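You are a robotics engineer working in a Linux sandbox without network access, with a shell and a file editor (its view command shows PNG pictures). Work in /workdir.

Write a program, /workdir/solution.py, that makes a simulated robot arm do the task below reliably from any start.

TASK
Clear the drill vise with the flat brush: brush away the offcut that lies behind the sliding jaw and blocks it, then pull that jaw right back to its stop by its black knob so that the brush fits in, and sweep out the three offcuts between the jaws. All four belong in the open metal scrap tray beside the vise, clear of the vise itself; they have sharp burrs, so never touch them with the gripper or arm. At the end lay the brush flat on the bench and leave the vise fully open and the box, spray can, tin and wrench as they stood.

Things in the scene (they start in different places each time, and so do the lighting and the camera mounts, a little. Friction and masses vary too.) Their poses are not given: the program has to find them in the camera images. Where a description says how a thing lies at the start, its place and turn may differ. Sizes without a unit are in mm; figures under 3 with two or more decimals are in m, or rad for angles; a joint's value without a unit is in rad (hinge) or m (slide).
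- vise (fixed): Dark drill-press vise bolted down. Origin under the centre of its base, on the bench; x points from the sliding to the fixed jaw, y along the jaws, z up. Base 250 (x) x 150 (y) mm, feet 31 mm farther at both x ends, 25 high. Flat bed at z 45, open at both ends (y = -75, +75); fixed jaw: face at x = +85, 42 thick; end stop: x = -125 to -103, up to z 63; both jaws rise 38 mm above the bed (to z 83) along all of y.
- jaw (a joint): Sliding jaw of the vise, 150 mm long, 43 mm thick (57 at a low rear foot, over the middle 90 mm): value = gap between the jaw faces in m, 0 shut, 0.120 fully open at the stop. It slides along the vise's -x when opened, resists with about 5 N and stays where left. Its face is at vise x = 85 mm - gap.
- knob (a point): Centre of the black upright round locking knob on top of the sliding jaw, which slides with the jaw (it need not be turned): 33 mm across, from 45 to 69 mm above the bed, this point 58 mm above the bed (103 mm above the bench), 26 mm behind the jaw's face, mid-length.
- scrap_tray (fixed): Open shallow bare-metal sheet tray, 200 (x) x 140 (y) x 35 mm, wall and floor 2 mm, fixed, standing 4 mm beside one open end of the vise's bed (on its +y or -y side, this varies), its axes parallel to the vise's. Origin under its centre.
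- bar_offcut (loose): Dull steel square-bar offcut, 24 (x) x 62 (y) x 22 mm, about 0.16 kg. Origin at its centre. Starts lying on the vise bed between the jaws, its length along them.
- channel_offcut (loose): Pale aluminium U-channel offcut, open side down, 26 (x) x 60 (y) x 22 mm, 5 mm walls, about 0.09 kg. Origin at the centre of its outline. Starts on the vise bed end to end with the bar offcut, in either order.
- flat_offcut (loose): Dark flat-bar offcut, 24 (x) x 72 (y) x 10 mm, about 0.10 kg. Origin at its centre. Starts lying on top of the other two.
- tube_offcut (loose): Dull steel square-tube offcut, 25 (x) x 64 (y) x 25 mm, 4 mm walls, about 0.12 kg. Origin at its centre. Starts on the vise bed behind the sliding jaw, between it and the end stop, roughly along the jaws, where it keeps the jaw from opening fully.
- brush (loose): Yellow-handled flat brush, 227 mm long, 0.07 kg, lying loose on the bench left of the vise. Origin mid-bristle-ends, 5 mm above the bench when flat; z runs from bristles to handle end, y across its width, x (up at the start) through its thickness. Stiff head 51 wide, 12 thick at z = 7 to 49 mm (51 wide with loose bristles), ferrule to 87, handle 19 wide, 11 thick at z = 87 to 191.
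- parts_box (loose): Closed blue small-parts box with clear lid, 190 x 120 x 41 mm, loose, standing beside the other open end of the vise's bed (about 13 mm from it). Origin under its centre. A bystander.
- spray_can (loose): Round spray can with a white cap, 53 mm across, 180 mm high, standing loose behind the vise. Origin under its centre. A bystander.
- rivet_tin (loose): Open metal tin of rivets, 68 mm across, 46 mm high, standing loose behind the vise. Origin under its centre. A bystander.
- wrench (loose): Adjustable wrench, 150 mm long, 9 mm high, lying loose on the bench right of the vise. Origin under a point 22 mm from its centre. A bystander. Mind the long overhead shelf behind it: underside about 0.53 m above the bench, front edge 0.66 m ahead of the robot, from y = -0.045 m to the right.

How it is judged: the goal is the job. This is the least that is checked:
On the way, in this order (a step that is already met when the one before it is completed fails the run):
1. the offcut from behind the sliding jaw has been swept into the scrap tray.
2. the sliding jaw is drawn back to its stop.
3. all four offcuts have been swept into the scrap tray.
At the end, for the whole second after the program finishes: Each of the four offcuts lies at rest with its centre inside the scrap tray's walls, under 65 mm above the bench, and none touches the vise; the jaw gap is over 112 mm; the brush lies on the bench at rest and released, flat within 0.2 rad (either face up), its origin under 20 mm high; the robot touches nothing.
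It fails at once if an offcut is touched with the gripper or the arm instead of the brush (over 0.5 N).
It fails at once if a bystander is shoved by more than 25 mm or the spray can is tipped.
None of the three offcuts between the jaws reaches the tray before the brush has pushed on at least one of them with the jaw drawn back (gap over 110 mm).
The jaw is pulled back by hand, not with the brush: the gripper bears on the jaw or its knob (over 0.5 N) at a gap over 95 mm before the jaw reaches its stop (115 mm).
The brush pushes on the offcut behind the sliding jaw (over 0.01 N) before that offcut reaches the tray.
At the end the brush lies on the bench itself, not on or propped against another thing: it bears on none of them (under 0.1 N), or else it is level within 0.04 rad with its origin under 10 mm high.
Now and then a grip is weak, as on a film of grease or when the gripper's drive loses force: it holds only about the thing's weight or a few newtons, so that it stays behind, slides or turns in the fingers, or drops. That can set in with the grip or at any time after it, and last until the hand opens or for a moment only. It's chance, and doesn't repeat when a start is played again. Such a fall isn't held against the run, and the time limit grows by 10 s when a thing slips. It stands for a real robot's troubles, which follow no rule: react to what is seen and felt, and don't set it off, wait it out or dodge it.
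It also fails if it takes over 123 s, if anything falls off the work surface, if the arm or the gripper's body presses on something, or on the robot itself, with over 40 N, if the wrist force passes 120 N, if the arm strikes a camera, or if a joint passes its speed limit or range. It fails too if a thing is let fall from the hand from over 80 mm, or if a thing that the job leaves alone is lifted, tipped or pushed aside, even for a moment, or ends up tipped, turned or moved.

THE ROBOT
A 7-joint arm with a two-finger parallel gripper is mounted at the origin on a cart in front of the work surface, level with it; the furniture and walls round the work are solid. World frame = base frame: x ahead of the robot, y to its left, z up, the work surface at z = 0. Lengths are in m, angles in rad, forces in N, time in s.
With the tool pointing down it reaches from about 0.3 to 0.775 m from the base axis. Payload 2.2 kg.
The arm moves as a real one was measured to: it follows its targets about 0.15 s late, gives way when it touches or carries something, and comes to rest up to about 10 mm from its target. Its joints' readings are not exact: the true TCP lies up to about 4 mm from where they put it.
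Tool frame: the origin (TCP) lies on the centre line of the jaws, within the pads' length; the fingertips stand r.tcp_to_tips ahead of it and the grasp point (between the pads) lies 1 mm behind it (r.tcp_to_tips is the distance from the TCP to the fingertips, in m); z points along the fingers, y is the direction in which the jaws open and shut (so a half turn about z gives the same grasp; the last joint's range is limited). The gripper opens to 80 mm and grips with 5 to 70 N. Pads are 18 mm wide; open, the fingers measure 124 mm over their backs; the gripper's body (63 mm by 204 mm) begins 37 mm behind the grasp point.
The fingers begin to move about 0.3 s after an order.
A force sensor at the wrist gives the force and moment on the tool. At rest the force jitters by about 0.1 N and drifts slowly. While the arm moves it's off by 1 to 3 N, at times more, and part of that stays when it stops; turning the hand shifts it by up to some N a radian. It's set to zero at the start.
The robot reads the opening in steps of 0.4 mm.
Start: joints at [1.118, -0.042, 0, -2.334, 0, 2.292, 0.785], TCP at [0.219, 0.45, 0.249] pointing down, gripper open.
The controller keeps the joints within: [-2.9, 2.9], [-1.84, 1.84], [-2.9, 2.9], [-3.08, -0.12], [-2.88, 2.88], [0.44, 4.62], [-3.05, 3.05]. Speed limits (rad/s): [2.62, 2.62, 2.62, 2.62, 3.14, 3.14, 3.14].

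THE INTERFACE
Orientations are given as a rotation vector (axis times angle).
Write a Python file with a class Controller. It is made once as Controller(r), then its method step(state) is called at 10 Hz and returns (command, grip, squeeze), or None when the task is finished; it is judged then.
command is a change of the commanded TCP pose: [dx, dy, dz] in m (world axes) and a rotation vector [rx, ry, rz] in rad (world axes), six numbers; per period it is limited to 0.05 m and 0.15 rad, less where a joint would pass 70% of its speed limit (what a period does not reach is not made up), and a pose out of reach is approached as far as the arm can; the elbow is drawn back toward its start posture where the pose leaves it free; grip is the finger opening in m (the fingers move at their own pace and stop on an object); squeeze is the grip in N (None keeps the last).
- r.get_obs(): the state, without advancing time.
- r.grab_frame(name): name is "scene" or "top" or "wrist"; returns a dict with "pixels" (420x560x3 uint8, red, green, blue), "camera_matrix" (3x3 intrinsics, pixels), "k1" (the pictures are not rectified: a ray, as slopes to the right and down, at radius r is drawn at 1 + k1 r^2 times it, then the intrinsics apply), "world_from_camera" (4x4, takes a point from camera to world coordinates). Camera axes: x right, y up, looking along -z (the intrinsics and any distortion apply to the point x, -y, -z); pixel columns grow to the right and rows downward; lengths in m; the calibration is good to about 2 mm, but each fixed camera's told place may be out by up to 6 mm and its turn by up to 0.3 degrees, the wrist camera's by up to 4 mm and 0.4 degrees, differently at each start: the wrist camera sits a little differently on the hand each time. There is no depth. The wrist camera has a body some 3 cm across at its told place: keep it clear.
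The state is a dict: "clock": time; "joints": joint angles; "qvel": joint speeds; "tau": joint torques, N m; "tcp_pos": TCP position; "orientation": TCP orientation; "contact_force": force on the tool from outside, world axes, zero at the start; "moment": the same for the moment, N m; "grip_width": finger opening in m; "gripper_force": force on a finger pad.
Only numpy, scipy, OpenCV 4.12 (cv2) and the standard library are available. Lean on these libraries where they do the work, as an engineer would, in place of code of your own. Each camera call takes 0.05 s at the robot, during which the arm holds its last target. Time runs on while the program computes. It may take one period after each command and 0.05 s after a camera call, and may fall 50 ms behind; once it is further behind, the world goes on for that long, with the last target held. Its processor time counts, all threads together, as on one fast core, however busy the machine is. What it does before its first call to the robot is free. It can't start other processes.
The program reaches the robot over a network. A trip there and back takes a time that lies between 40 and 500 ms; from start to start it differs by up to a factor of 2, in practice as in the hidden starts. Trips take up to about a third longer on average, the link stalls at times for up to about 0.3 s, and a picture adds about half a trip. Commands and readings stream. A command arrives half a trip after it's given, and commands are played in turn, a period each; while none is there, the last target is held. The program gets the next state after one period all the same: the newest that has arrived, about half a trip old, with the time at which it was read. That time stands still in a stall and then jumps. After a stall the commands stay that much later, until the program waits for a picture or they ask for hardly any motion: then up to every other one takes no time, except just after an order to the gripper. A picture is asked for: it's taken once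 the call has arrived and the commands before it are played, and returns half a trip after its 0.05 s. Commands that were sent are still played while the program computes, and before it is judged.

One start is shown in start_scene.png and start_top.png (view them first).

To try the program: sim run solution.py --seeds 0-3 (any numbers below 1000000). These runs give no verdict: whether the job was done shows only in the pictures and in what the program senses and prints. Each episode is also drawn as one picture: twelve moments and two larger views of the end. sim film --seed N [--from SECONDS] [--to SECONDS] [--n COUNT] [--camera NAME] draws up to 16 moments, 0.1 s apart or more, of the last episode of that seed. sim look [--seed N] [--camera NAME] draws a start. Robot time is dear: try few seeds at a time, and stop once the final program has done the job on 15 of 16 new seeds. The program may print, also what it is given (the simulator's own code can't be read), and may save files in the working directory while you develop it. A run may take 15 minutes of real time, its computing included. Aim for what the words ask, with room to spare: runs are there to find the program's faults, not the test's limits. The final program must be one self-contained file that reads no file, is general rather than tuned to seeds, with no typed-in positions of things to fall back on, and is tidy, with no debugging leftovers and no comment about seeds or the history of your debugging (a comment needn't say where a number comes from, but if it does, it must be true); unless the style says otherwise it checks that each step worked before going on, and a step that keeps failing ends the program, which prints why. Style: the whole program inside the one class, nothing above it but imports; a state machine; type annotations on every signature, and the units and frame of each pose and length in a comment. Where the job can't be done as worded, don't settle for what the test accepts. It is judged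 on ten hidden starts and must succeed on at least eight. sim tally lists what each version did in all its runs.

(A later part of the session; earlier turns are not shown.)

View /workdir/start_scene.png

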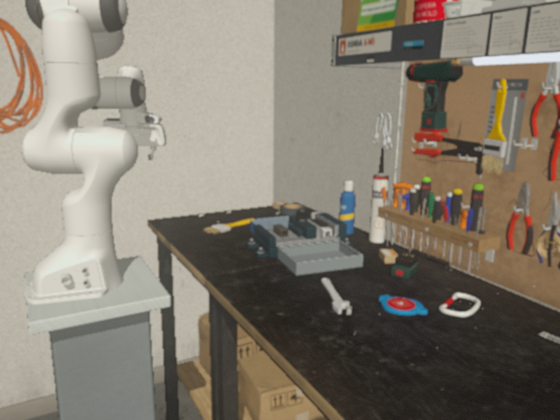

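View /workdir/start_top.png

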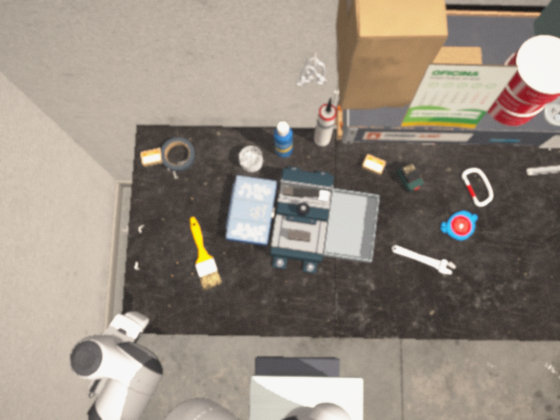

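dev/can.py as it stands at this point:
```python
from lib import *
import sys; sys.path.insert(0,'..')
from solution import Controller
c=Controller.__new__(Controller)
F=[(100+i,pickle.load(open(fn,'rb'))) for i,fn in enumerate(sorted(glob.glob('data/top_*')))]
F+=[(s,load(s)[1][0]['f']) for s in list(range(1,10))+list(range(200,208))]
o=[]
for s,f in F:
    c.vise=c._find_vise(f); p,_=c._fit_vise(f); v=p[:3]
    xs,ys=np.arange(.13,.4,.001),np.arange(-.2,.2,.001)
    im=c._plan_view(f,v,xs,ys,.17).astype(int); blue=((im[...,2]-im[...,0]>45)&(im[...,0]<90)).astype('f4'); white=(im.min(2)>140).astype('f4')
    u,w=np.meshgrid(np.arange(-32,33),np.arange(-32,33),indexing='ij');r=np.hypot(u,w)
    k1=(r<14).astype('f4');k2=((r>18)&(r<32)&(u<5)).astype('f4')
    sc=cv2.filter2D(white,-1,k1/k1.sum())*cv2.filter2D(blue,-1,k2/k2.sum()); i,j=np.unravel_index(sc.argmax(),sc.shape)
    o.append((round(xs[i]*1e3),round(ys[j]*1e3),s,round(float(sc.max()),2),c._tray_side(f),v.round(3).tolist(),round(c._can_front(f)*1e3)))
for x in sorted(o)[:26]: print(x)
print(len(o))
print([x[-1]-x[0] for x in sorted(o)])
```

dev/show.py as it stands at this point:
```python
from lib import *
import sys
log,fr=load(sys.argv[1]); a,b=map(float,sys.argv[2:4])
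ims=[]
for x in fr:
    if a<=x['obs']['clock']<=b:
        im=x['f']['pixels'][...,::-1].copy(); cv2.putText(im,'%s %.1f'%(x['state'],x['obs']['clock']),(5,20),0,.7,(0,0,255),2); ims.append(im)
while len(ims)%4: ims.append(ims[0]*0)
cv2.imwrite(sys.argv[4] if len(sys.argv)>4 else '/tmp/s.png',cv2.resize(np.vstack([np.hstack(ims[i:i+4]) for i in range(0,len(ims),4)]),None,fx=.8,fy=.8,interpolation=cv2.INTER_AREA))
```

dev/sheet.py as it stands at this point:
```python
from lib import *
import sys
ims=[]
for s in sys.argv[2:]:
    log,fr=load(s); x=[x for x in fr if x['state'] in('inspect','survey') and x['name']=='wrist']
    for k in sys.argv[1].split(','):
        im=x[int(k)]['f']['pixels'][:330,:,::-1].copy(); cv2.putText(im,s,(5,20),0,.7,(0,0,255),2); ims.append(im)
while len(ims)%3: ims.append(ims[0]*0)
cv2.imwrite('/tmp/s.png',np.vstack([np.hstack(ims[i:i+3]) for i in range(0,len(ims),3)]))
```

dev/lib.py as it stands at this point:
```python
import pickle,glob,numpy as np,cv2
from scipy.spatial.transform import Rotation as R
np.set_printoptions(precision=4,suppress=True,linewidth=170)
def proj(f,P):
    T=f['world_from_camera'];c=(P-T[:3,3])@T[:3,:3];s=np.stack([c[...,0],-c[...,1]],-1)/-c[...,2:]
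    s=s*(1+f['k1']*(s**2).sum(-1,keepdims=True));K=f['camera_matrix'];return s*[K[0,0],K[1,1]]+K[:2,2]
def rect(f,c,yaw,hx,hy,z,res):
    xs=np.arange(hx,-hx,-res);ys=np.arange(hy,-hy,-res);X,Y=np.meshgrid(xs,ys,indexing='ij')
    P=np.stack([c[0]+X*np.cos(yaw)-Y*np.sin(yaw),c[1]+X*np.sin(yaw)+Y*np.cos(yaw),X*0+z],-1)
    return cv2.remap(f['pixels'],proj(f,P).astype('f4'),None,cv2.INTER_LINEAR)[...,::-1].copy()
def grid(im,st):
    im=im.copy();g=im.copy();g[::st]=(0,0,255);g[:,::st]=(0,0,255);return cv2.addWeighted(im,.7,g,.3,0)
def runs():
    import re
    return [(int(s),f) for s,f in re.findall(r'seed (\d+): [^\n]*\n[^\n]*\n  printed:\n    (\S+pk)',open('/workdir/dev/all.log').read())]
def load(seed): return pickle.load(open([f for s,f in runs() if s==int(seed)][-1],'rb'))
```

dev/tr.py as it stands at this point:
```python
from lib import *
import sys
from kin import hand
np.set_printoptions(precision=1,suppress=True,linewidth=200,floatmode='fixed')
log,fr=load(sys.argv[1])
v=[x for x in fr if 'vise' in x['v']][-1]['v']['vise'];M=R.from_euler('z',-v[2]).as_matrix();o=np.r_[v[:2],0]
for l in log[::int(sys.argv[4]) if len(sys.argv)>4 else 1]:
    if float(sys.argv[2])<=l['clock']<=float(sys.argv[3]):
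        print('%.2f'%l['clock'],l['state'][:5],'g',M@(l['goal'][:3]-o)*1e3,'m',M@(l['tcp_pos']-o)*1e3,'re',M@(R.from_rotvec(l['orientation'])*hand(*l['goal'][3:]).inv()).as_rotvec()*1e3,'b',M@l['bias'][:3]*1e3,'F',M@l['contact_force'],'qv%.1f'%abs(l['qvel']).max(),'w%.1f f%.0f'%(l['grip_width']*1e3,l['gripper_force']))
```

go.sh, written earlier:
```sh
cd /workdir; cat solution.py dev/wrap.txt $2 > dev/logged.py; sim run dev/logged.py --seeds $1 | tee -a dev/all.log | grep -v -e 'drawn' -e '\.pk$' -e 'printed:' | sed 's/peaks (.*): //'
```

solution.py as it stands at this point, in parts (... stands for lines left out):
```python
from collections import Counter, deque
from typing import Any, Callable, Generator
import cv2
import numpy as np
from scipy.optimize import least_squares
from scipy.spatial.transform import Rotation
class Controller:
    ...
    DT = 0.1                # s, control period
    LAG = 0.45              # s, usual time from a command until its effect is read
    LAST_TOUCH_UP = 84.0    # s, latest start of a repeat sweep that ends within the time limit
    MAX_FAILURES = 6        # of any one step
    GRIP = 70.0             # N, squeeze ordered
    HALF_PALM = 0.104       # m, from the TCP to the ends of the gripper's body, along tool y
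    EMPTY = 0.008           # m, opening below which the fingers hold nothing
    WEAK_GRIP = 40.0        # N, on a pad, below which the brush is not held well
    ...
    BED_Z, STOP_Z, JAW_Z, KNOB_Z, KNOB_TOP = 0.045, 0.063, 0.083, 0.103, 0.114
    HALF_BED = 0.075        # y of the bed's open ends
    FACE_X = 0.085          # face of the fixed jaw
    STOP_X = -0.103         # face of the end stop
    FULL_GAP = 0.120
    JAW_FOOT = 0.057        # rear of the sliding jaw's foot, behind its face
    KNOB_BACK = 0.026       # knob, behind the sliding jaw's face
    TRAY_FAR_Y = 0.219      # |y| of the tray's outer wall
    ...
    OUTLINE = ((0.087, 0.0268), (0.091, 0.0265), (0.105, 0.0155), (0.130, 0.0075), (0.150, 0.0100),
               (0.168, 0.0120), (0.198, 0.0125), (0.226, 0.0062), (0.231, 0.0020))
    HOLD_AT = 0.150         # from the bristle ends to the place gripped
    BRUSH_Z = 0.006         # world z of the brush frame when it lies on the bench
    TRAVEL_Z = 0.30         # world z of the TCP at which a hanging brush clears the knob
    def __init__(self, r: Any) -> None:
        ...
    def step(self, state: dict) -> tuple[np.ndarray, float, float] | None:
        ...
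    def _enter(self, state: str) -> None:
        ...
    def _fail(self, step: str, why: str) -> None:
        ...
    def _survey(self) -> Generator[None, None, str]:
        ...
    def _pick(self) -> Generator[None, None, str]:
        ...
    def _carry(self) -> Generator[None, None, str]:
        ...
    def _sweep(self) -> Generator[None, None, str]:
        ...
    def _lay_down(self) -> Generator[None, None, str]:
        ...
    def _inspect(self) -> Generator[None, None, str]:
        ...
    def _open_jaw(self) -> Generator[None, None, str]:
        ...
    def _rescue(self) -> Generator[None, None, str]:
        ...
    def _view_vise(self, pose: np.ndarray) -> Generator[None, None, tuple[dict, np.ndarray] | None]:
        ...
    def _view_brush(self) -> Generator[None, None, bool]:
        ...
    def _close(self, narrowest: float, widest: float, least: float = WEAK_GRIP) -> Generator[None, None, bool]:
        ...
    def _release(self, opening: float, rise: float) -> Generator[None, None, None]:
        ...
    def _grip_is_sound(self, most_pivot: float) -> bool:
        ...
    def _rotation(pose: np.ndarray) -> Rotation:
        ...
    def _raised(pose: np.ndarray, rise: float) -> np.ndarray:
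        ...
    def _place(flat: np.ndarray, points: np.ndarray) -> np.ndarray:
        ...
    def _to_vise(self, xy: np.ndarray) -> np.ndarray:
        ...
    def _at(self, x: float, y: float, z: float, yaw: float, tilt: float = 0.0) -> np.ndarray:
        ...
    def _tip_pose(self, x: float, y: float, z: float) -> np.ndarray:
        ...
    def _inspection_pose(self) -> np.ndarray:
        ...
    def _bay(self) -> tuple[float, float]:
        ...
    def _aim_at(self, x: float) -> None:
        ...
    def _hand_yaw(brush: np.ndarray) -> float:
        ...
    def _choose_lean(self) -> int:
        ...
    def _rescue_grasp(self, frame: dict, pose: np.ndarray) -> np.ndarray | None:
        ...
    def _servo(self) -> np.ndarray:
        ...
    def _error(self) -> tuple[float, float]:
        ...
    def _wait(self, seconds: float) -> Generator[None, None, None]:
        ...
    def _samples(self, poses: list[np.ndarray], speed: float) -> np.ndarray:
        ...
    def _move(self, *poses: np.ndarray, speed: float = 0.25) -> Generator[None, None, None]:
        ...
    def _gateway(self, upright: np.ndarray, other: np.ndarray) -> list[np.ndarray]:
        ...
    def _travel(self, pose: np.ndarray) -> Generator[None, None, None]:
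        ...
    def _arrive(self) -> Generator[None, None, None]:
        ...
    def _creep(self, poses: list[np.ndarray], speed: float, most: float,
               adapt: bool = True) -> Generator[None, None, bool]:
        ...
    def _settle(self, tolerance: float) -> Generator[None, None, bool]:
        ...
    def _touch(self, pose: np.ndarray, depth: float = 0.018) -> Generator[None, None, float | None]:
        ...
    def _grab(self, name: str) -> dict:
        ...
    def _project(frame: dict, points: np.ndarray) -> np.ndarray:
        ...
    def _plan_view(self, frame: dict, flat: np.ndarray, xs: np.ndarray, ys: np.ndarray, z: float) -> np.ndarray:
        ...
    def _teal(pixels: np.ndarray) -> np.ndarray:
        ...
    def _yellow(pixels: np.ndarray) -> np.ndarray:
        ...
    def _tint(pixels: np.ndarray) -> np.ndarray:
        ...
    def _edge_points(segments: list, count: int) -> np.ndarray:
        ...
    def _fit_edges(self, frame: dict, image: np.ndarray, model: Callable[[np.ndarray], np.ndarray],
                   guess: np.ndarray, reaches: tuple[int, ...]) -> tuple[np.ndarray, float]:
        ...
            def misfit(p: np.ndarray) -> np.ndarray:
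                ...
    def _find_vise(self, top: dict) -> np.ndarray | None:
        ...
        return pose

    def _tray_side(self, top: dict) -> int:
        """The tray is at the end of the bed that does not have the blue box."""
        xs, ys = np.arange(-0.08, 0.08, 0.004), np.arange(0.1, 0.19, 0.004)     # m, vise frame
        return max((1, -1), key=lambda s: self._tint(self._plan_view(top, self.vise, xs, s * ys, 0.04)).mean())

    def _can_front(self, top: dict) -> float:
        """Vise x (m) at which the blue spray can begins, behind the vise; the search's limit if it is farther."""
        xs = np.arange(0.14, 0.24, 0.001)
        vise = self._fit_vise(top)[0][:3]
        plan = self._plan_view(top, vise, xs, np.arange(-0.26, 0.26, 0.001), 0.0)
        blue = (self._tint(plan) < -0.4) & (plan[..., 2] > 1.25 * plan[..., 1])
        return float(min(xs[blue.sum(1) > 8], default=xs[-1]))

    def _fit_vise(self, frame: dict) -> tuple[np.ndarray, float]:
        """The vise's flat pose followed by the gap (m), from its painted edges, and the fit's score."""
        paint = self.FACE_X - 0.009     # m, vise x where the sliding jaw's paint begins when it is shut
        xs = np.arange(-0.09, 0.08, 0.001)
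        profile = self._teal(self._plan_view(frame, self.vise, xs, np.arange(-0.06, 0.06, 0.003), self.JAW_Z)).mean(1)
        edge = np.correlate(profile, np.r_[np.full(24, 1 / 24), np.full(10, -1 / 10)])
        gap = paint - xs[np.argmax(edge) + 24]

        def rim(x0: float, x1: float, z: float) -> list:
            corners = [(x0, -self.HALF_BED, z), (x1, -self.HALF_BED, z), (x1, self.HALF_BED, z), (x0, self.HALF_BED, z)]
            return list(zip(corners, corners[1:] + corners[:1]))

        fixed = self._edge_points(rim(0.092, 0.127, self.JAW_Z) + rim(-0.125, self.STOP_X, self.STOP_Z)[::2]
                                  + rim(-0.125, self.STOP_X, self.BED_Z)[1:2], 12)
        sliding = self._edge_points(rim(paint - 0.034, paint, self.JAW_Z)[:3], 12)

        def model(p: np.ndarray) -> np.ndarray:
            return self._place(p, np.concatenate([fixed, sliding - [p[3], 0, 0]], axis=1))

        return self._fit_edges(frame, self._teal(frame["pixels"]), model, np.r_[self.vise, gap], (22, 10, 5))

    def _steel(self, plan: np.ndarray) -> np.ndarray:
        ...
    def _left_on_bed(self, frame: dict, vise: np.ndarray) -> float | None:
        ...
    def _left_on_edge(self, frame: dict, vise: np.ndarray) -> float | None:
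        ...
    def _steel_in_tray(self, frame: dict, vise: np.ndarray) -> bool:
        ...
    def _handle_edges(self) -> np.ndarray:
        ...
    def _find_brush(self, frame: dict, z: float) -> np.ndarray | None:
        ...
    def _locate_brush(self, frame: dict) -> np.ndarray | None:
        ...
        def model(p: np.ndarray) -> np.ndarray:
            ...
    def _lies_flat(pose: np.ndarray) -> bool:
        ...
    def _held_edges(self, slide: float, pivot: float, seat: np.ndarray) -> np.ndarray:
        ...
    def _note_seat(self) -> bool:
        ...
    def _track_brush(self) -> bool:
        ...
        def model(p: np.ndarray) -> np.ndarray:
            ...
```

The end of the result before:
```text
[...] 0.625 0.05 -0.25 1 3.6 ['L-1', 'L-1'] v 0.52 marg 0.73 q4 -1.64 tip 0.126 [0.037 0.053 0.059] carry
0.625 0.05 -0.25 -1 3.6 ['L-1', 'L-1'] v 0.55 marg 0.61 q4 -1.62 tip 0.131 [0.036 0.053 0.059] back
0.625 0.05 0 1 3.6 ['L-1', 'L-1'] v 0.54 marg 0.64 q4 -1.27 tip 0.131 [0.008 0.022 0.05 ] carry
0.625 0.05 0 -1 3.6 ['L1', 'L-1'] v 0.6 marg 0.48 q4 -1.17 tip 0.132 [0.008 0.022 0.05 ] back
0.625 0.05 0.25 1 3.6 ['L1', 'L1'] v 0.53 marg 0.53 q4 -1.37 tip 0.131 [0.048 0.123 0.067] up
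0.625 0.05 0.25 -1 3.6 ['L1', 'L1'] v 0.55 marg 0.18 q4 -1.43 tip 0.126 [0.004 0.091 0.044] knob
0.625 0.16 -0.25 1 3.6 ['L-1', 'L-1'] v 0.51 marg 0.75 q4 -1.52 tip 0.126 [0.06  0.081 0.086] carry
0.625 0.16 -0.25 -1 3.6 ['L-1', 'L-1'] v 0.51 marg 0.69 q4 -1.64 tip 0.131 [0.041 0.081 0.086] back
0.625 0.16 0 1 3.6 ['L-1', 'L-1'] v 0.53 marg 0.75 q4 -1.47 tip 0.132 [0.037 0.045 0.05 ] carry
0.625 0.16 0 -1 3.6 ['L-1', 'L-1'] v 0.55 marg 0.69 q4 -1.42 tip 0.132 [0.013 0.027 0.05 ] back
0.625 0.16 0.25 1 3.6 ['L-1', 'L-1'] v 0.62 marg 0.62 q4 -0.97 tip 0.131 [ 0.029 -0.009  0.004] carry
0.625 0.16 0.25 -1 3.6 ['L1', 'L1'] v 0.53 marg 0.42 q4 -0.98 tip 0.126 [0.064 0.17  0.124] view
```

```bash
cd /workdir; python3 - <<'E'
s=open('solution.py').read()
a=s.index("    def _can_front(");b=s.index("    def _fit_vise(")
s=s[:a]+'''    def _can_front(self, top: dict) -> float:
        """Vise x (m) of the spray can's near side, from its white cap above its blue body."""
        cell, radius = 0.002, 0.0265
        xs, ys = np.arange(0.12, 0.42, cell), np.arange(-0.26, 0.26, cell)      # m, vise frame
        plan = self._plan_view(top, self._fit_vise(top)[0][:3], xs, ys, 0.17)
        u, v = np.meshgrid(*[np.arange(-16, 17) * cell] * 2, indexing="ij")
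        cap, body = np.hypot(u, v) < 0.014, (np.abs(np.hypot(u, v) - 0.025) < 0.007) & (u < 0.005)
        white = cv2.filter2D((plan.min(2) > 120).astype(np.float32), -1, cap / cap.sum())
        blue = cv2.filter2D((self._tint(plan) < -0.5).astype(np.float32), -1, body / body.sum())
        match = (white * blue).max(1)
        return float(xs[match.argmax()] - radius if match.max() > 0.12 else xs[-1])

'''+s[b:]
open('solution.py','w').write(s)
E
cd dev; python3 can.py | tail -1; cd ..; bash dev/go.sh 117,124,203; cd dev; python3 show.py 117 40 90 /tmp/a.png; python3 sheet.py 0,1,-1 117 124 203
```

View /tmp/s.png

View /tmp/a.png

```text
[-27, -27, -27, -27, -28, -27, -27, -26, -27, -28, -27, -27, -27, -27, -27, -29, -28, -26, -29, -27, -29, -28, -27, -28, -28, -28, -27, -27, -28, -28, -26, -28, -28, -27, -27, -29, -28, -28, -29, -29, -28, -28, -28, -28, -27, -28, -28, -28, -28]
seed 117: ran (84.5 s, 0.21 s of it while the program computed)
  {'wrist_N': 29.59, 'joint_speed': 0.5}
    9.0 s: no firm grip on the brush
    Done: the vise is clear and open.
    [ 0.5894  0.1362 -0.0691] -1 gap 120.3 90 | 0 survey 90 | 3 pick 97 T2.8/1 93 91 95 ( s1 p0.00 f70) | 12 carry-1 91 ( s1 p0.01 f70) T-1.4/1 95 ( s1 p0.01 f70) | 20 sweep | 26 lay_down 91 ( s1 p0.01 f70) T1.7/0 96 | 37 inspect 95 | 39 open_jaw 89 | 48 pick 97 T2.5/3 100 100 ( s28 p0.01 f70) | 56 carry-1 100 ( s28 p0.04 f70) T-2.2/1 100 ( s28 p0.04 f70) | 64 sweep | 70 lay_down 100 ( s28 p0.07 f70) T2.1/2 96 | 80 inspect 94 | 83 end
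seed 124: ran (84.85 s, 0.28 s of it while the program computed)
  {'wrist_N': 19.63, 'joint_speed': 0.54}
    50.0 s: the brush slipped as it was lifted
    Done: the vise is clear and open.
    [0.5965 0.1667 0.1298] -1 gap 120.2 95 | 0 survey 95 | 3 pick 96 T2.6/1 91 91 ( s0 p-0.00 f70) | 9 carry-1 93 ( s0 p0.01 f70) T2.1/1 93 ( s0 p0.01 f70) | 17 sweep | 23 lay_down 91 ( s0 p-0.01 f70) T1.5/2 95 | 32 inspect 95 | 34 open_jaw 97 | 43 pick 96 T2.8/1 100 100 ( s29 p0.21 f70) T4.0/2 97 T3.0/1 97 100 ( s28 p0.01 f70) | 58 carry-1 100 ( s28 p0.04 f70) T1.7/1 100 ( s28 p0.04 f70) | 66 sweep | 71 lay_down 100 ( s28 p0.05 f70) T2.4/1 95 | 81 inspect 96 | 83 end
seed 203: ran (76.28 s, 0.1 s of it while the program computed)
  {'wrist_N': 18.94, 'joint_speed': 0.48}
    Done: the vise is clear and open.
    [ 0.5868  0.1469 -0.1351] -1 gap 120.2 95 | 0 survey 92 | 3 pick 94 T1.9/1 93 93 ( s-3 p-0.00 f69) | 11 carry-1 91 ( s-3 p0.01 f69) T0.8/0 91 ( s-3 p0.01 f69) | 18 sweep | 24 lay_down 93 ( s-3 p-0.00 f70) T1.7/1 96 | 32 inspect 92 | 35 open_jaw 85 | 44 pick 96 T1.8/2 100 100 ( s26 p0.01 f69) | 50 carry-1 100 ( s26 p0.04 f69) T0.5/0 100 ( s26 p0.05 f69) | 57 sweep | 63 lay_down 100 ( s26 p0.08 f70) T3.4/1 97 | 71 inspect 89 | 74 end
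3 run
```

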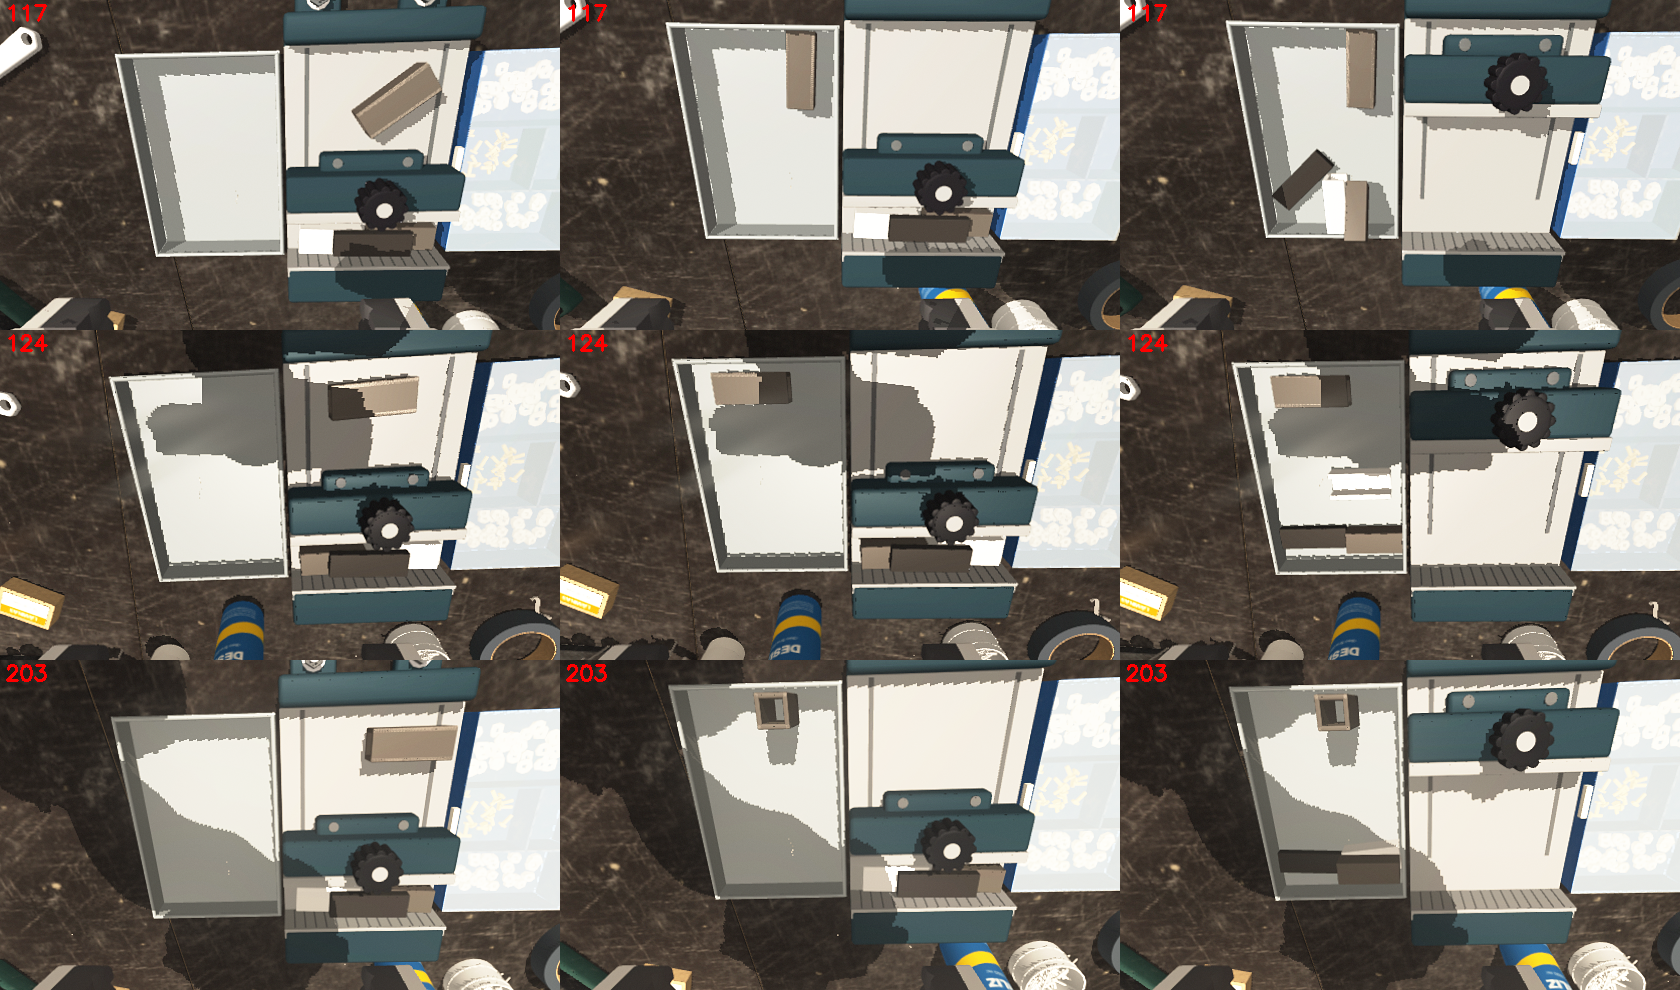

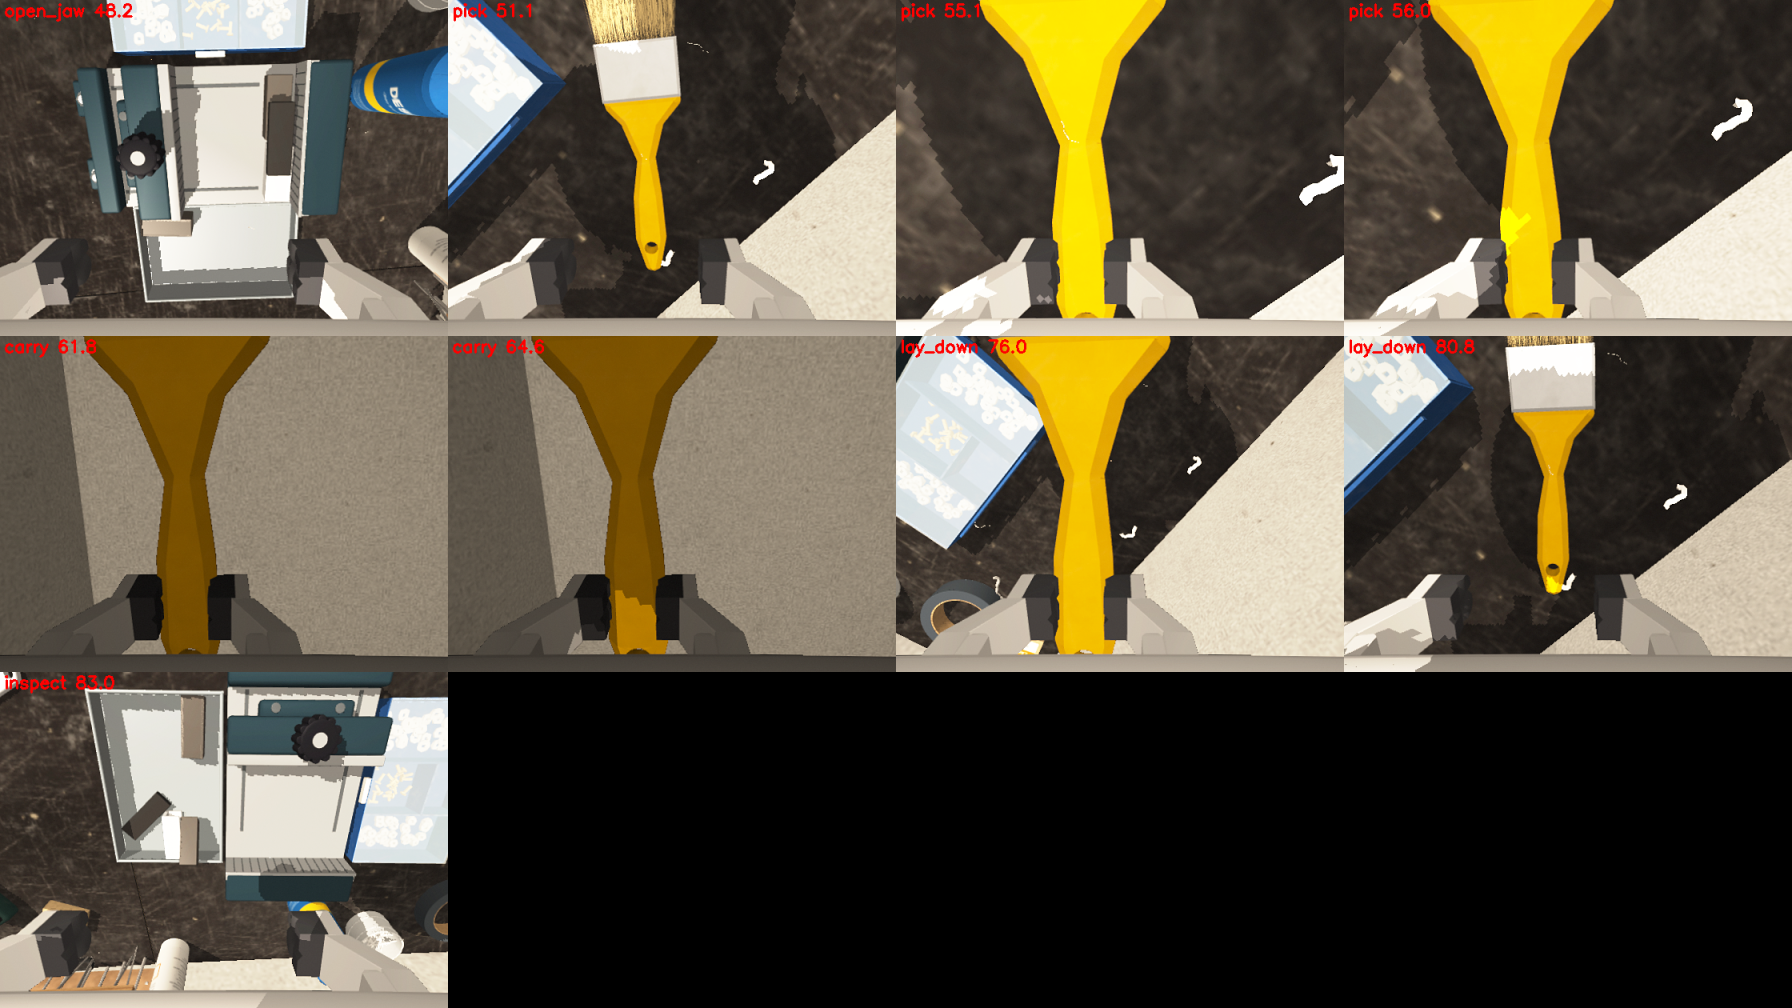

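```bash
cd /workdir/dev; python3 - <<'E'
from lib import *
import itertools
for s in (117,124,203,206):
    log,fr=load(s); print(s,[(k,round(max(np.linalg.norm(l['contact_force']) for l in g))) for k,g in itertools.groupby(log,lambda l:l['state'])])
E
python3 tr.py 117 43 47 2; cd ..; awk 'length>120' solution.py; python3 -m pyflakes solution.py 2>/dev/null; sed -n 1,330p solution.py
```

```text
117 [('survey', 4), ('pick', 13), ('carry', 9), ('sweep', 10), ('lay_down', 18), ('inspect', 6), ('open_jaw', 19), ('pick', 30), ('carry', 9), ('sweep', 10), ('lay_down', 14), ('inspect', 6), ('end', 2)]
124 [('survey', 4), ('pick', 17), ('carry', 9), ('sweep', 11), ('lay_down', 18), ('inspect', 4), ('open_jaw', 21), ('pick', 15), ('carry', 9), ('sweep', 11), ('lay_down', 11), ('inspect', 5), ('end', 2)]
203 [('survey', 4), ('pick', 15), ('carry', 8), ('sweep', 10), ('lay_down', 12), ('inspect', 3), ('open_jaw', 35), ('pick', 19), ('carry', 9), ('sweep', 11), ('lay_down', 18), ('inspect', 3), ('end', 3)]
206 [('survey', 3), ('pick', 20), ('carry', 8), ('sweep', 10), ('lay_down', 12), ('inspect', 3), ('open_jaw', 18), ('pick', 19), ('carry', 8), ('sweep', 11), ('lay_down', 10), ('inspect', 3), ('end', 1)]
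43.13 open_ g [ 11.7   0.2 105.0] m [ 11.2   1.1 106.3] re [ 8.5  2.5 -5.1] b [ 6.7  1.8 -0.8] F [ 0.2  0.4 -0.0] qv0.0 w60.1 f0
43.31 open_ g [ 11.7   0.2 105.0] m [ 12.0   1.6 107.0] re [11.2  1.4 -6.2] b [ 6.7  1.8 -0.8] F [0.1 0.7 0.0] qv0.0 w60.1 f0
43.52 open_ g [ 11.7   0.2 105.0] m [ 12.0   1.7 106.9] re [11.6  1.7 -6.5] b [ 6.7  1.8 -0.8] F [0.1 0.8 0.0] qv0.0 w60.1 f0
43.71 open_ g [ 11.7   0.2 105.0] m [ 12.0   1.6 106.8] re [11.5  1.9 -6.5] b [ 6.7  1.8 -0.8] F [ 0.2  0.5 -0.1] qv0.0 w45.7 f0
43.88 open_ g [  5.2   0.2 105.0] m [ 14.0   1.6 106.9] re [12.5 -4.3 -6.4] b [ 0.0  0.0 -0.8] F [-2.4 -1.0  2.5] qv0.0 w32.1 f70
44.12 open_ g [ -7.8   0.2 105.0] m [ 14.0   1.6 106.8] re [11.9 -4.1 -6.4] b [ 0.0  0.0 -0.8] F [-3.9 -1.3  6.9] qv0.0 w32.1 f70
44.27 open_ g [-20.8   0.2 105.0] m [ 14.0   1.6 106.8] re [11.7 -4.1 -6.4] b [ 0.0  0.0 -0.8] F [-4.2 -1.3  7.2] qv0.0 w32.1 f70
44.52 open_ g [-33.8   0.3 105.0] m [ 11.7   1.6 106.6] re [11.4 -6.9 -6.5] b [ 0.0  0.0 -0.8] F [6.3 0.6 6.3] qv0.1 w32.1 f70
44.73 open_ g [-46.8   0.3 105.0] m [  0.5   1.7 106.5] re [11.6 -6.0 -6.5] b [ 0.0  0.0 -0.8] F [ 6.2 -0.7  5.4] qv0.3 w32.1 f70
44.92 open_ g [-59.8   0.3 105.0] m [-12.2   1.7 106.5] re [12.6 -5.7 -6.6] b [ 0.0  0.0 -0.8] F [ 6.1 -0.6  5.7] qv0.2 w32.1 f70
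45.10 open_ g [-72.9   0.3 105.0] m [-24.3   1.7 106.4] re [13.6 -5.5 -6.6] b [ 0.0  0.0 -0.8] F [5.7 0.5 5.0] qv0.2 w32.1 f70
45.33 open_ g [-79.4   0.3 105.0] m [-38.8   1.7 106.3] re [14.8 -5.2 -6.7] b [ 0.0  0.0 -0.8] F [6.2 1.1 5.1] qv0.2 w32.1 f70
45.51 open_ g [-79.4   0.3 105.0] m [-50.7   1.7 106.2] re [15.8 -5.0 -6.8] b [ 0.0  0.0 -0.8] F [6.0 0.3 5.0] qv0.2 w32.1 f70
45.73 open_ g [-69.4   0.3 105.0] m [-60.4   1.8 106.1] re [ 18.6 -15.7  -7.0] b [ 0.0  0.0 -0.8] F [19.0  2.7 -1.6] qv0.1 w32.1 f71
45.92 open_ g [-69.4   0.3 105.0] m [-60.3   1.8 106.1] re [ 18.8 -16.5  -7.0] b [ 0.0  0.0 -0.8] F [17.6  2.5  2.1] qv0.0 w32.1 f71
46.13 open_ g [-69.4   0.3 105.0] m [-60.2   1.8 106.3] re [ 18.9 -16.8  -7.0] b [ 0.0  0.0 -0.8] F [13.2  1.2  1.3] qv0.0 w32.1 f71
46.33 open_ g [-69.4   0.3 111.7] m [-62.7   1.6 104.3] re [ 17.6 -11.8  -7.2] b [ 0.0  0.0 -0.8] F [1.4 0.6 1.6] qv0.1 w38.6 f1
46.53 open_ g [-69.4   0.3 145.0] m [-67.9   1.0 100.7] re [14.8 -1.9 -7.9] b [ 0.0  0.0 -0.8] F [-0.2  0.3 -0.2] qv0.0 w58.6 f0
46.73 open_ g [-69.4   0.3 165.0] m [-67.9   1.0 100.7] re [14.9 -2.1 -8.2] b [ 0.0  0.0 -0.8] F [ 0.3  0.6 -0.4] qv0.0 w77.5 f0
46.92 open_ g [-52.4  -2.2 186.2] m [-64.3   2.3 110.4] re [ 20.0 -18.0  -7.9] b [ 0.0  0.0 -0.5] F [ 0.3  1.9 -1.3] qv0.2 w80.1 f0
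        """Hand pose on the handle of a brush at this full pose that keeps clear of the vise, the can and the offcuts."""
            fit, score = self._fit_edges(frame, image, model, np.r_[self.slide + shift, pivot, self.seat[::2]], (45, 18, 9))
from collections import Counter, deque
from typing import Any, Callable, Generator

import cv2
import numpy as np
from scipy.optimize import least_squares
from scipy.spatial.transform import Rotation


class Controller:
    """Clears the drill vise with the flat brush.

    State machine (each state is a generator that yields once a period and returns the next state):

        survey -> pick -> carry -> sweep -> lay_down -> inspect -> open_jaw -> pick ... inspect -> end

    A doubtful grip leads to lay_down and a new pick, a lost brush to rescue, and an offcut left
    on the vise to another sweep. A step that keeps failing ends the program.

    Lengths are in m, angles in rad, forces in N, times in s. Frames and poses:
      world  the robot's base frame, bench at z = 0.
      vise   origin under the vise's centre, x towards the fixed jaw, y along the jaws, z up.
      brush  origin in the handle at HOLD_AT, x towards the bristles, y across, z up when flat.
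      tool   origin at the TCP, z along the fingers, x towards the wrist camera.
      flat pose  [x, y, yaw] of the vise or the brush, world frame.
      full pose  [x, y, yaw, z, pitch] of the brush, world frame; pitch > 0 with the bristles down.
      hand pose  [x, y, z, yaw, tilt] of the TCP, world frame. yaw is the heading of tool x and is
                 not wrapped; tilt is 0 with the fingers down, pi/2 with tool x (the brush) down.
    """

    DT = 0.1                # s, control period
    LAG = 0.45              # s, usual time from a command until its effect is read
    LAST_TOUCH_UP = 84.0    # s, latest start of a repeat sweep that ends within the time limit
    MAX_FAILURES = 6        # of any one step
    GRIP = 70.0             # N, squeeze ordered
    HALF_PALM = 0.104       # m, from the TCP to the ends of the gripper's body, along tool y
    EMPTY = 0.008           # m, opening below which the fingers hold nothing
    WEAK_GRIP = 40.0        # N, on a pad, below which the brush is not held well

    # Vise and tray: m, vise frame.
    BED_Z, STOP_Z, JAW_Z, KNOB_Z, KNOB_TOP = 0.045, 0.063, 0.083, 0.103, 0.114
    HALF_BED = 0.075        # y of the bed's open ends
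    FACE_X = 0.085          # face of the fixed jaw
    STOP_X = -0.103         # face of the end stop
    FULL_GAP = 0.120
    JAW_FOOT = 0.057        # rear of the sliding jaw's foot, behind its face
    KNOB_BACK = 0.026       # knob, behind the sliding jaw's face
    TRAY_FAR_Y = 0.219      # |y| of the tray's outer wall

    # Brush: m. OUTLINE is the yellow handle as [distance from the bristle ends, half width].
    OUTLINE = ((0.087, 0.0268), (0.091, 0.0265), (0.105, 0.0155), (0.130, 0.0075), (0.150, 0.0100),
               (0.168, 0.0120), (0.198, 0.0125), (0.226, 0.0062), (0.231, 0.0020))
    HOLD_AT = 0.150         # from the bristle ends to the place gripped
    BRUSH_Z = 0.006         # world z of the brush frame when it lies on the bench
    TRAVEL_Z = 0.30         # world z of the TCP at which a hanging brush clears the knob

    def __init__(self, r: Any) -> None:
        self.r = r
        self.obs = r.get_obs()
        self.cmd_pos = np.array(self.obs["tcp_pos"], float)             # commanded TCP, m, world
        self.cmd_rot = Rotation.from_rotvec(self.obs["orientation"])    # and its orientation
        self.goal = np.r_[self.cmd_pos, self.cmd_rot.as_euler("ZYX")[0], 0.0]   # hand pose wanted
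        self.bias = np.zeros(6)         # added to the goal against the arm's sag: m and rad, world
        self.adapt = False              # whether this period's reading may update the bias
        self.history: deque = deque(maxlen=10)      # (clock, goal position, cmd_pos, cmd_rot)
        self.moved_at = 0.0             # s, clock when the last move was sent
        self.opening = 0.08             # m, between the fingers

        self.vise = np.zeros(3)         # flat pose
        self.gap = 0.0                  # m, between the jaws
        self.side = 1                   # sign of the tray's y, vise frame
        self.can_x = 0.0                # m, vise x of the spray can's near side
        self.steel_tint = 0.0           # tint above which a pixel on the bed or tray is steel
        self.lane = 0.0                 # m, vise x along which the next sweep runs
        self.lean = 1                   # sign of the wrist's vise y from the brush in a sweep

        self.brush = np.zeros(3)        # flat pose, as last seen on the bench
        self.home: np.ndarray | None = None     # hand pose at which the brush is laid down
        self.handle = self._handle_edges()
        self.tool_from_camera = np.eye(4)       # wrist camera, m, tool frame
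        self.seat = np.zeros(3)         # firmly gripped brush: y and z in m, turn about z, tool frame
        self.overhang = 0.0             # m, how far behind HOLD_AT the handle is to be gripped
        self.slide = 0.0                # m, how far behind HOLD_AT the fingers are seen to be
        self.pivot = 0.0                # rad, brush's turn in the fingers, bristles towards tool z
        self.length = self.HOLD_AT      # m, from the TCP to the bristle ends
        self.holding = False
        self.swept = False              # a sweep has been made and not yet inspected

        self.failures: Counter = Counter()
        self.stop_reason = ""
        self.state = "survey"
        self.routine = self._survey()

    def step(self, state: dict) -> tuple[np.ndarray, float, float] | None:
        self.obs = state
        if self.holding and state["grip_width"] < self.EMPTY:
            self._fail("hold", "the brush has left the fingers")
            self._enter("rescue")
        while self.state != "end":
            try:
                next(self.routine)
                return self._servo(), self.opening, self.GRIP
            except StopIteration as finished:
                self._enter(finished.value)
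        print(f"Stopped: {self.stop_reason}" if self.stop_reason else "Done: the vise is clear and open.")
        return None

    def _enter(self, state: str) -> None:
        """Switches state. Once it has given up, the program only puts the brush down."""
        self.holding = self.holding and state != "rescue"
        self.state = "end" if self.stop_reason and not self.holding else state
        if self.state != "end":
            self.routine = getattr(self, "_" + self.state)()

    def _fail(self, step: str, why: str) -> None:
        print(f"{self.obs['clock']:.1f} s: {why}")
        self.failures[step] += 1
        if self.failures[step] >= self.MAX_FAILURES:
            self.stop_reason = f"{why} (failure {self.failures[step]} of this step)"

    # ---------------------------------------------------------------- states

    def _survey(self) -> Generator[None, None, str]:
        """Finds the vise, the tray and the brush from above, then measures the vise close up."""
        top = self._grab("top")
        vise, brush = self._find_vise(top), self._find_brush(top, self.BRUSH_Z)
        if vise is None or brush is None:
            self._fail("survey", f"the {'vise' if vise is None else 'brush'} is not in the top picture")
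            return "survey"
        self.vise, self.brush = vise, brush
        self.side = self._tray_side(top)
        self.can_x = self._can_front(top)
        view = yield from self._view_vise(self._inspection_pose())
        if view is None:
            return "end"
        frame, self.vise = view
        tray = self._plan_view(frame, self.vise, np.arange(-0.097, 0.097, 0.001),
                               self.side * np.arange(0.085, self.TRAY_FAR_Y - 0.003, 0.001), 0.035)
        self.steel_tint = float(np.percentile(self._tint(tray), 92)) + 0.10
        self.lane = sum(self._bay()) / 2
        return "pick"

    def _pick(self) -> Generator[None, None, str]:
        """Grips the handle from straight above, fingertips on the bench, and lifts it a little."""
        self.opening = 0.05
        if not (yield from self._view_brush()):
            self._fail("pick", "the brush does not lie flat where it was expected")
            return "rescue" if self.home is not None else "survey"
        # Where the hand would pass close by the spray can, a longer brush carries it over the can's top.
        self.overhang = 0.027 if self.lane + self.HALF_PALM + 0.016 > self.can_x else 0.0
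        grasp = np.r_[self._place(self.brush, np.array([-self.overhang, 0, self.r.tcp_to_tips])),
                      self._hand_yaw(self.brush), 0.0]
        floor = yield from self._touch(grasp)
        if floor is None:
            self._fail("pick", "the fingertips did not reach the bench beside the brush")
            yield from self._move(self._raised(self.goal, 0.1))
            return "pick"
        grasp[2] = floor
        if self.home is None:
            self.home = grasp
        while not ((yield from self._close(0.012, 0.026)) and self._note_seat()):
            self._fail("hold", "no firm grip on the brush")
            if self.stop_reason or self.obs["grip_width"] < self.EMPTY:
                yield from self._release(0.05, 0.1)
                return "pick"
            yield from self._release(0.035, 0.0)
        yield from self._move(self._raised(grasp, 0.06))
        if self._grip_is_sound(0.15):
            self.holding = True
            return "carry"
        self._fail("hold", "the brush slipped as it was lifted")
        if self.obs["grip_width"] > self.EMPTY:
            yield from self._touch(grasp)
        yield from self._release(0.05, 0.06)
        return "pick"

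    def _carry(self) -> Generator[None, None, str]:
        """Stands the brush upright and gauges its length by touching the top of the sliding jaw."""
        self.lean = self._choose_lean()
        self.length = self.HOLD_AT + self.slide - 0.006
        x, y = self.FACE_X - self.gap - 0.028, -self.side * 0.05        # m, vise frame
        yield from self._travel(self._tip_pose(x, y, self.JAW_Z + 0.055))
        sound = self._grip_is_sound(0.8)
        if sound:
            yield from self._arrive()
            slide, pivot = self.slide, self.pivot
            self.length = self.HOLD_AT + slide - 0.006
            contact = yield from self._touch(self._tip_pose(x, y, self.JAW_Z))
            if contact is not None:
                self.length = contact - self.JAW_Z
            yield from self._move(self._tip_pose(x, y, self.JAW_Z + 0.02))
            sound = (self._grip_is_sound(0.8) and contact is not None
                     and abs(self.slide - slide) < 0.002 and abs(self.pivot - pivot) < 0.1)
        if sound:
            return "sweep"
        self._fail("hold", "the brush is not held firmly enough to sweep")
        return "lay_down" if self.obs["grip_width"] > self.EMPTY else "rescue"

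    def _sweep(self) -> Generator[None, None, str]:
        """Lowers the brush beyond the far end of the bed and pushes along it, well into the tray."""
        s, lane = self.side, self.lane
        rear, front = self._bay()
        entry = float(np.clip(lane, rear + 0.040, front - 0.040))       # m, vise x, clear of the jaws' ends
        start = -s * (self.HALF_BED + 0.023)                            # m, vise y, over the parts box
        yield from self._move(self._tip_pose(entry, start, self.JAW_Z + 0.02))
        yield from self._move(self._tip_pose(entry, start, self.BED_Z + 0.022))
        clear = yield from self._creep([self._tip_pose(entry, start, self.BED_Z + 0.009)], 0.03, 6.0)
        if clear and (yield from self._settle(0.003)):
            self.swept = True
            del self.failures["hold"], self.failures["rescue"]
            clear = yield from self._creep([self._tip_pose(entry, -s * 0.07, self.BED_Z + 0.008),
                                            self._tip_pose(lane, -s * 0.04, self.BED_Z + 0.004),
                                            self._tip_pose(lane, s * 0.07, self.BED_Z + 0.003),
                                            self._tip_pose(lane, s * 0.13, self.BED_Z + 0.002)], 0.075, 9.0)
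        if not (clear and self.swept):
            self._fail("sweep", "the brush's way along the bed was blocked")
        yield from self._wait(0.2)
        return "lay_down"

    def _lay_down(self) -> Generator[None, None, str]:
        """Puts the brush back where it was found, lets go and checks that it lies flat."""
        yield from self._travel(self._raised(self.home, 0.22))
        if not self._track_brush():
            self.pivot = 1.3
        yield from self._arrive()
        ahead = np.array([np.cos(self.home[3]), np.sin(self.home[3]), 0, 0, 0])
        rest, length = self.home - self.slide * ahead, self.HOLD_AT + self.slide
        if self.pivot > 0.2:
            # A drooping brush lands on its bristles and is swung down about them.
            arc = [self._raised(rest + length * (1 - np.cos(a)) * ahead, length * np.sin(a))
                   for a in np.linspace(self.pivot, 0.15, 5)]
            yield from self._move(self._raised(arc[0], 0.02))
            yield from self._move(*arc, speed=0.14)
        if (yield from self._touch(rest)) is None and self.obs["tcp_pos"][2] > rest[2] + 0.03:
            self._fail("lay", "the hand was blocked on its way down to the bench")
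            return "end" if self.stop_reason else "lay_down"
        yield from self._release(0.05, 0.1)
        self.brush = self.home[[0, 1, 3]]
        flat = yield from self._view_brush()
        turn = (self.brush[2] - self.home[3] + np.pi) % (2 * np.pi) - np.pi
        if not flat or np.linalg.norm(self.brush[:2] - self.home[:2]) > 0.03 or abs(turn) > 0.2:
            self._fail("lay", "the brush does not lie flat in its place")
            return "rescue"
        return "inspect" if self.swept else "pick"

    def _inspect(self) -> Generator[None, None, str]:
        """Checks that the swept bay is empty and that nothing hangs between the bed and the tray."""
        self.opening, self.swept = 0.08, False
        view = yield from self._view_vise(self._inspection_pose())
        if view is None:
            return "end"
        on_bed, on_edge = self._left_on_bed(*view), self._left_on_edge(*view)
        if on_bed is not None or on_edge is not None:
            why = f"an offcut is still on the vise's {'edge' if on_bed is None else 'bed'}"
            self._fail("sweep", why)
            if on_bed is None and self.obs["clock"] > self.LAST_TOUCH_UP:
                self.stop_reason = f"{why}, and there is no time for another sweep"
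            self._aim_at(on_edge if on_bed is None else on_bed)
            return "pick"
        if not self._steel_in_tray(*view):
            self.stop_reason = "the swept bay is empty, but no offcut is seen in the tray"
        return "end" if self.gap > self.FULL_GAP - 0.005 else "open_jaw"

    def _open_jaw(self) -> Generator[None, None, str]:
        """Takes the knob between the fingers, one of them behind it, and draws it to the stop."""
        self.opening = 0.06
        z = self.KNOB_Z + 0.002         # m, TCP, vise frame
        knob = self._at(self.FACE_X - self.gap - self.KNOB_BACK, 0, z, np.pi / 2)
        stop = self.FACE_X - self.FULL_GAP - self.KNOB_BACK     # m, vise x of the knob, jaw fully open
        yield from self._travel(self._raised(knob, 0.045))
        yield from self._arrive()
        if ((yield from self._creep([knob], 0.045, 7.0)) and (yield from self._settle(0.004))
                and (yield from self._close(0.026, 0.042, 10.0))):
            # The arm is springy: aiming past the stop holds the jaw against it with 10 to 20 N.
            self.bias[:2] = 0
            if (yield from self._creep([self._at(stop - 0.017, 0, z, np.pi / 2)], 0.07, 30.0, adapt=False)):
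                yield from self._wait(0.3)
                self.goal = self._at(stop - 0.007, 0, z, np.pi / 2)
        yield from self._release(0.08, 0.06)
        view = yield from self._view_vise(self._at(0, -0.01, 0.25, np.pi / 2))
        if view is None:
            return "end"
        if self.gap < self.FULL_GAP - 0.003:
            self._fail("jaw", f"the jaw stands at a gap of {self.gap * 1000:.0f} mm")
            return "open_jaw"
        # This view is a quarter turn from the survey's, so the two fix the camera's mounting error.
        dx, dy = (self.vise - view[1])[:2]
        self.vise = np.r_[view[1][:2] + [(dx - dy) / 2, (dx + dy) / 2], (self.vise[2] + view[1][2]) / 2]
        self._aim_at(self.FACE_X)
        self.failures.clear()
        return "pick"

    def _rescue(self) -> Generator[None, None, str]:
        """Looks for a brush that has fallen, takes it up as it lies and brings it back to its place."""
        self.opening = 0.04
        yield from self._travel(np.r_[self.home[:2], self.TRAVEL_Z, self.home[3:]])
        yield from self._arrive()
        flat = self._find_brush(self._grab("wrist"), 0.03)
        if flat is None:
            flat = self._find_brush(self._grab("top"), 0.03)
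        pose = None if flat is None else np.r_[flat, 0.09, 0.0]
        for _ in range(2):      # the second look is from closer and squarely above the handle
            if pose is not None:
                height = max(pose[3] + 0.14, 0.21 if self._to_vise(pose[:2])[0] > 0.03 else 0.15)
                yield from self._travel(np.r_[pose[:2], height, self._hand_yaw(pose), 0.0])
                yield from self._arrive()
                frame = self._grab("wrist")
                pose = self._locate_brush(frame)
        grasp = None if pose is None else self._rescue_grasp(frame, pose)
        if grasp is None:
            self._fail("rescue", "the fallen brush is " + ("not in sight" if pose is None else "not safe to grip"))
            return "rescue"
        if self._lies_flat(pose) and np.allclose(grasp[:2], pose[:2]) and not self.swept:
            self.brush = pose[:3]
            return "pick"
        yield from self._touch(grasp, depth=0.009)
        if not (yield from self._close(self.EMPTY, 0.030)):
            self._fail("rescue", "no firm grip on the fallen brush")
            yield from self._release(0.04, 0.1)
            return "rescue"
        self.holding, self.overhang, self.slide, self.pivot = True, 0.0, 0.0, pose[4]
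        return "lay_down"

    # ---------------------------------------------------------------- steps shared by the states

    def _view_vise(self, pose: np.ndarray) -> Generator[None, None, tuple[dict, np.ndarray] | None]:
        """Looks from a hand pose and updates the gap. Returns the picture and the vise's flat pose in it."""
        yield from self._travel(pose)
        yield from self._wait(0.3)
        while not self.stop_reason:
```

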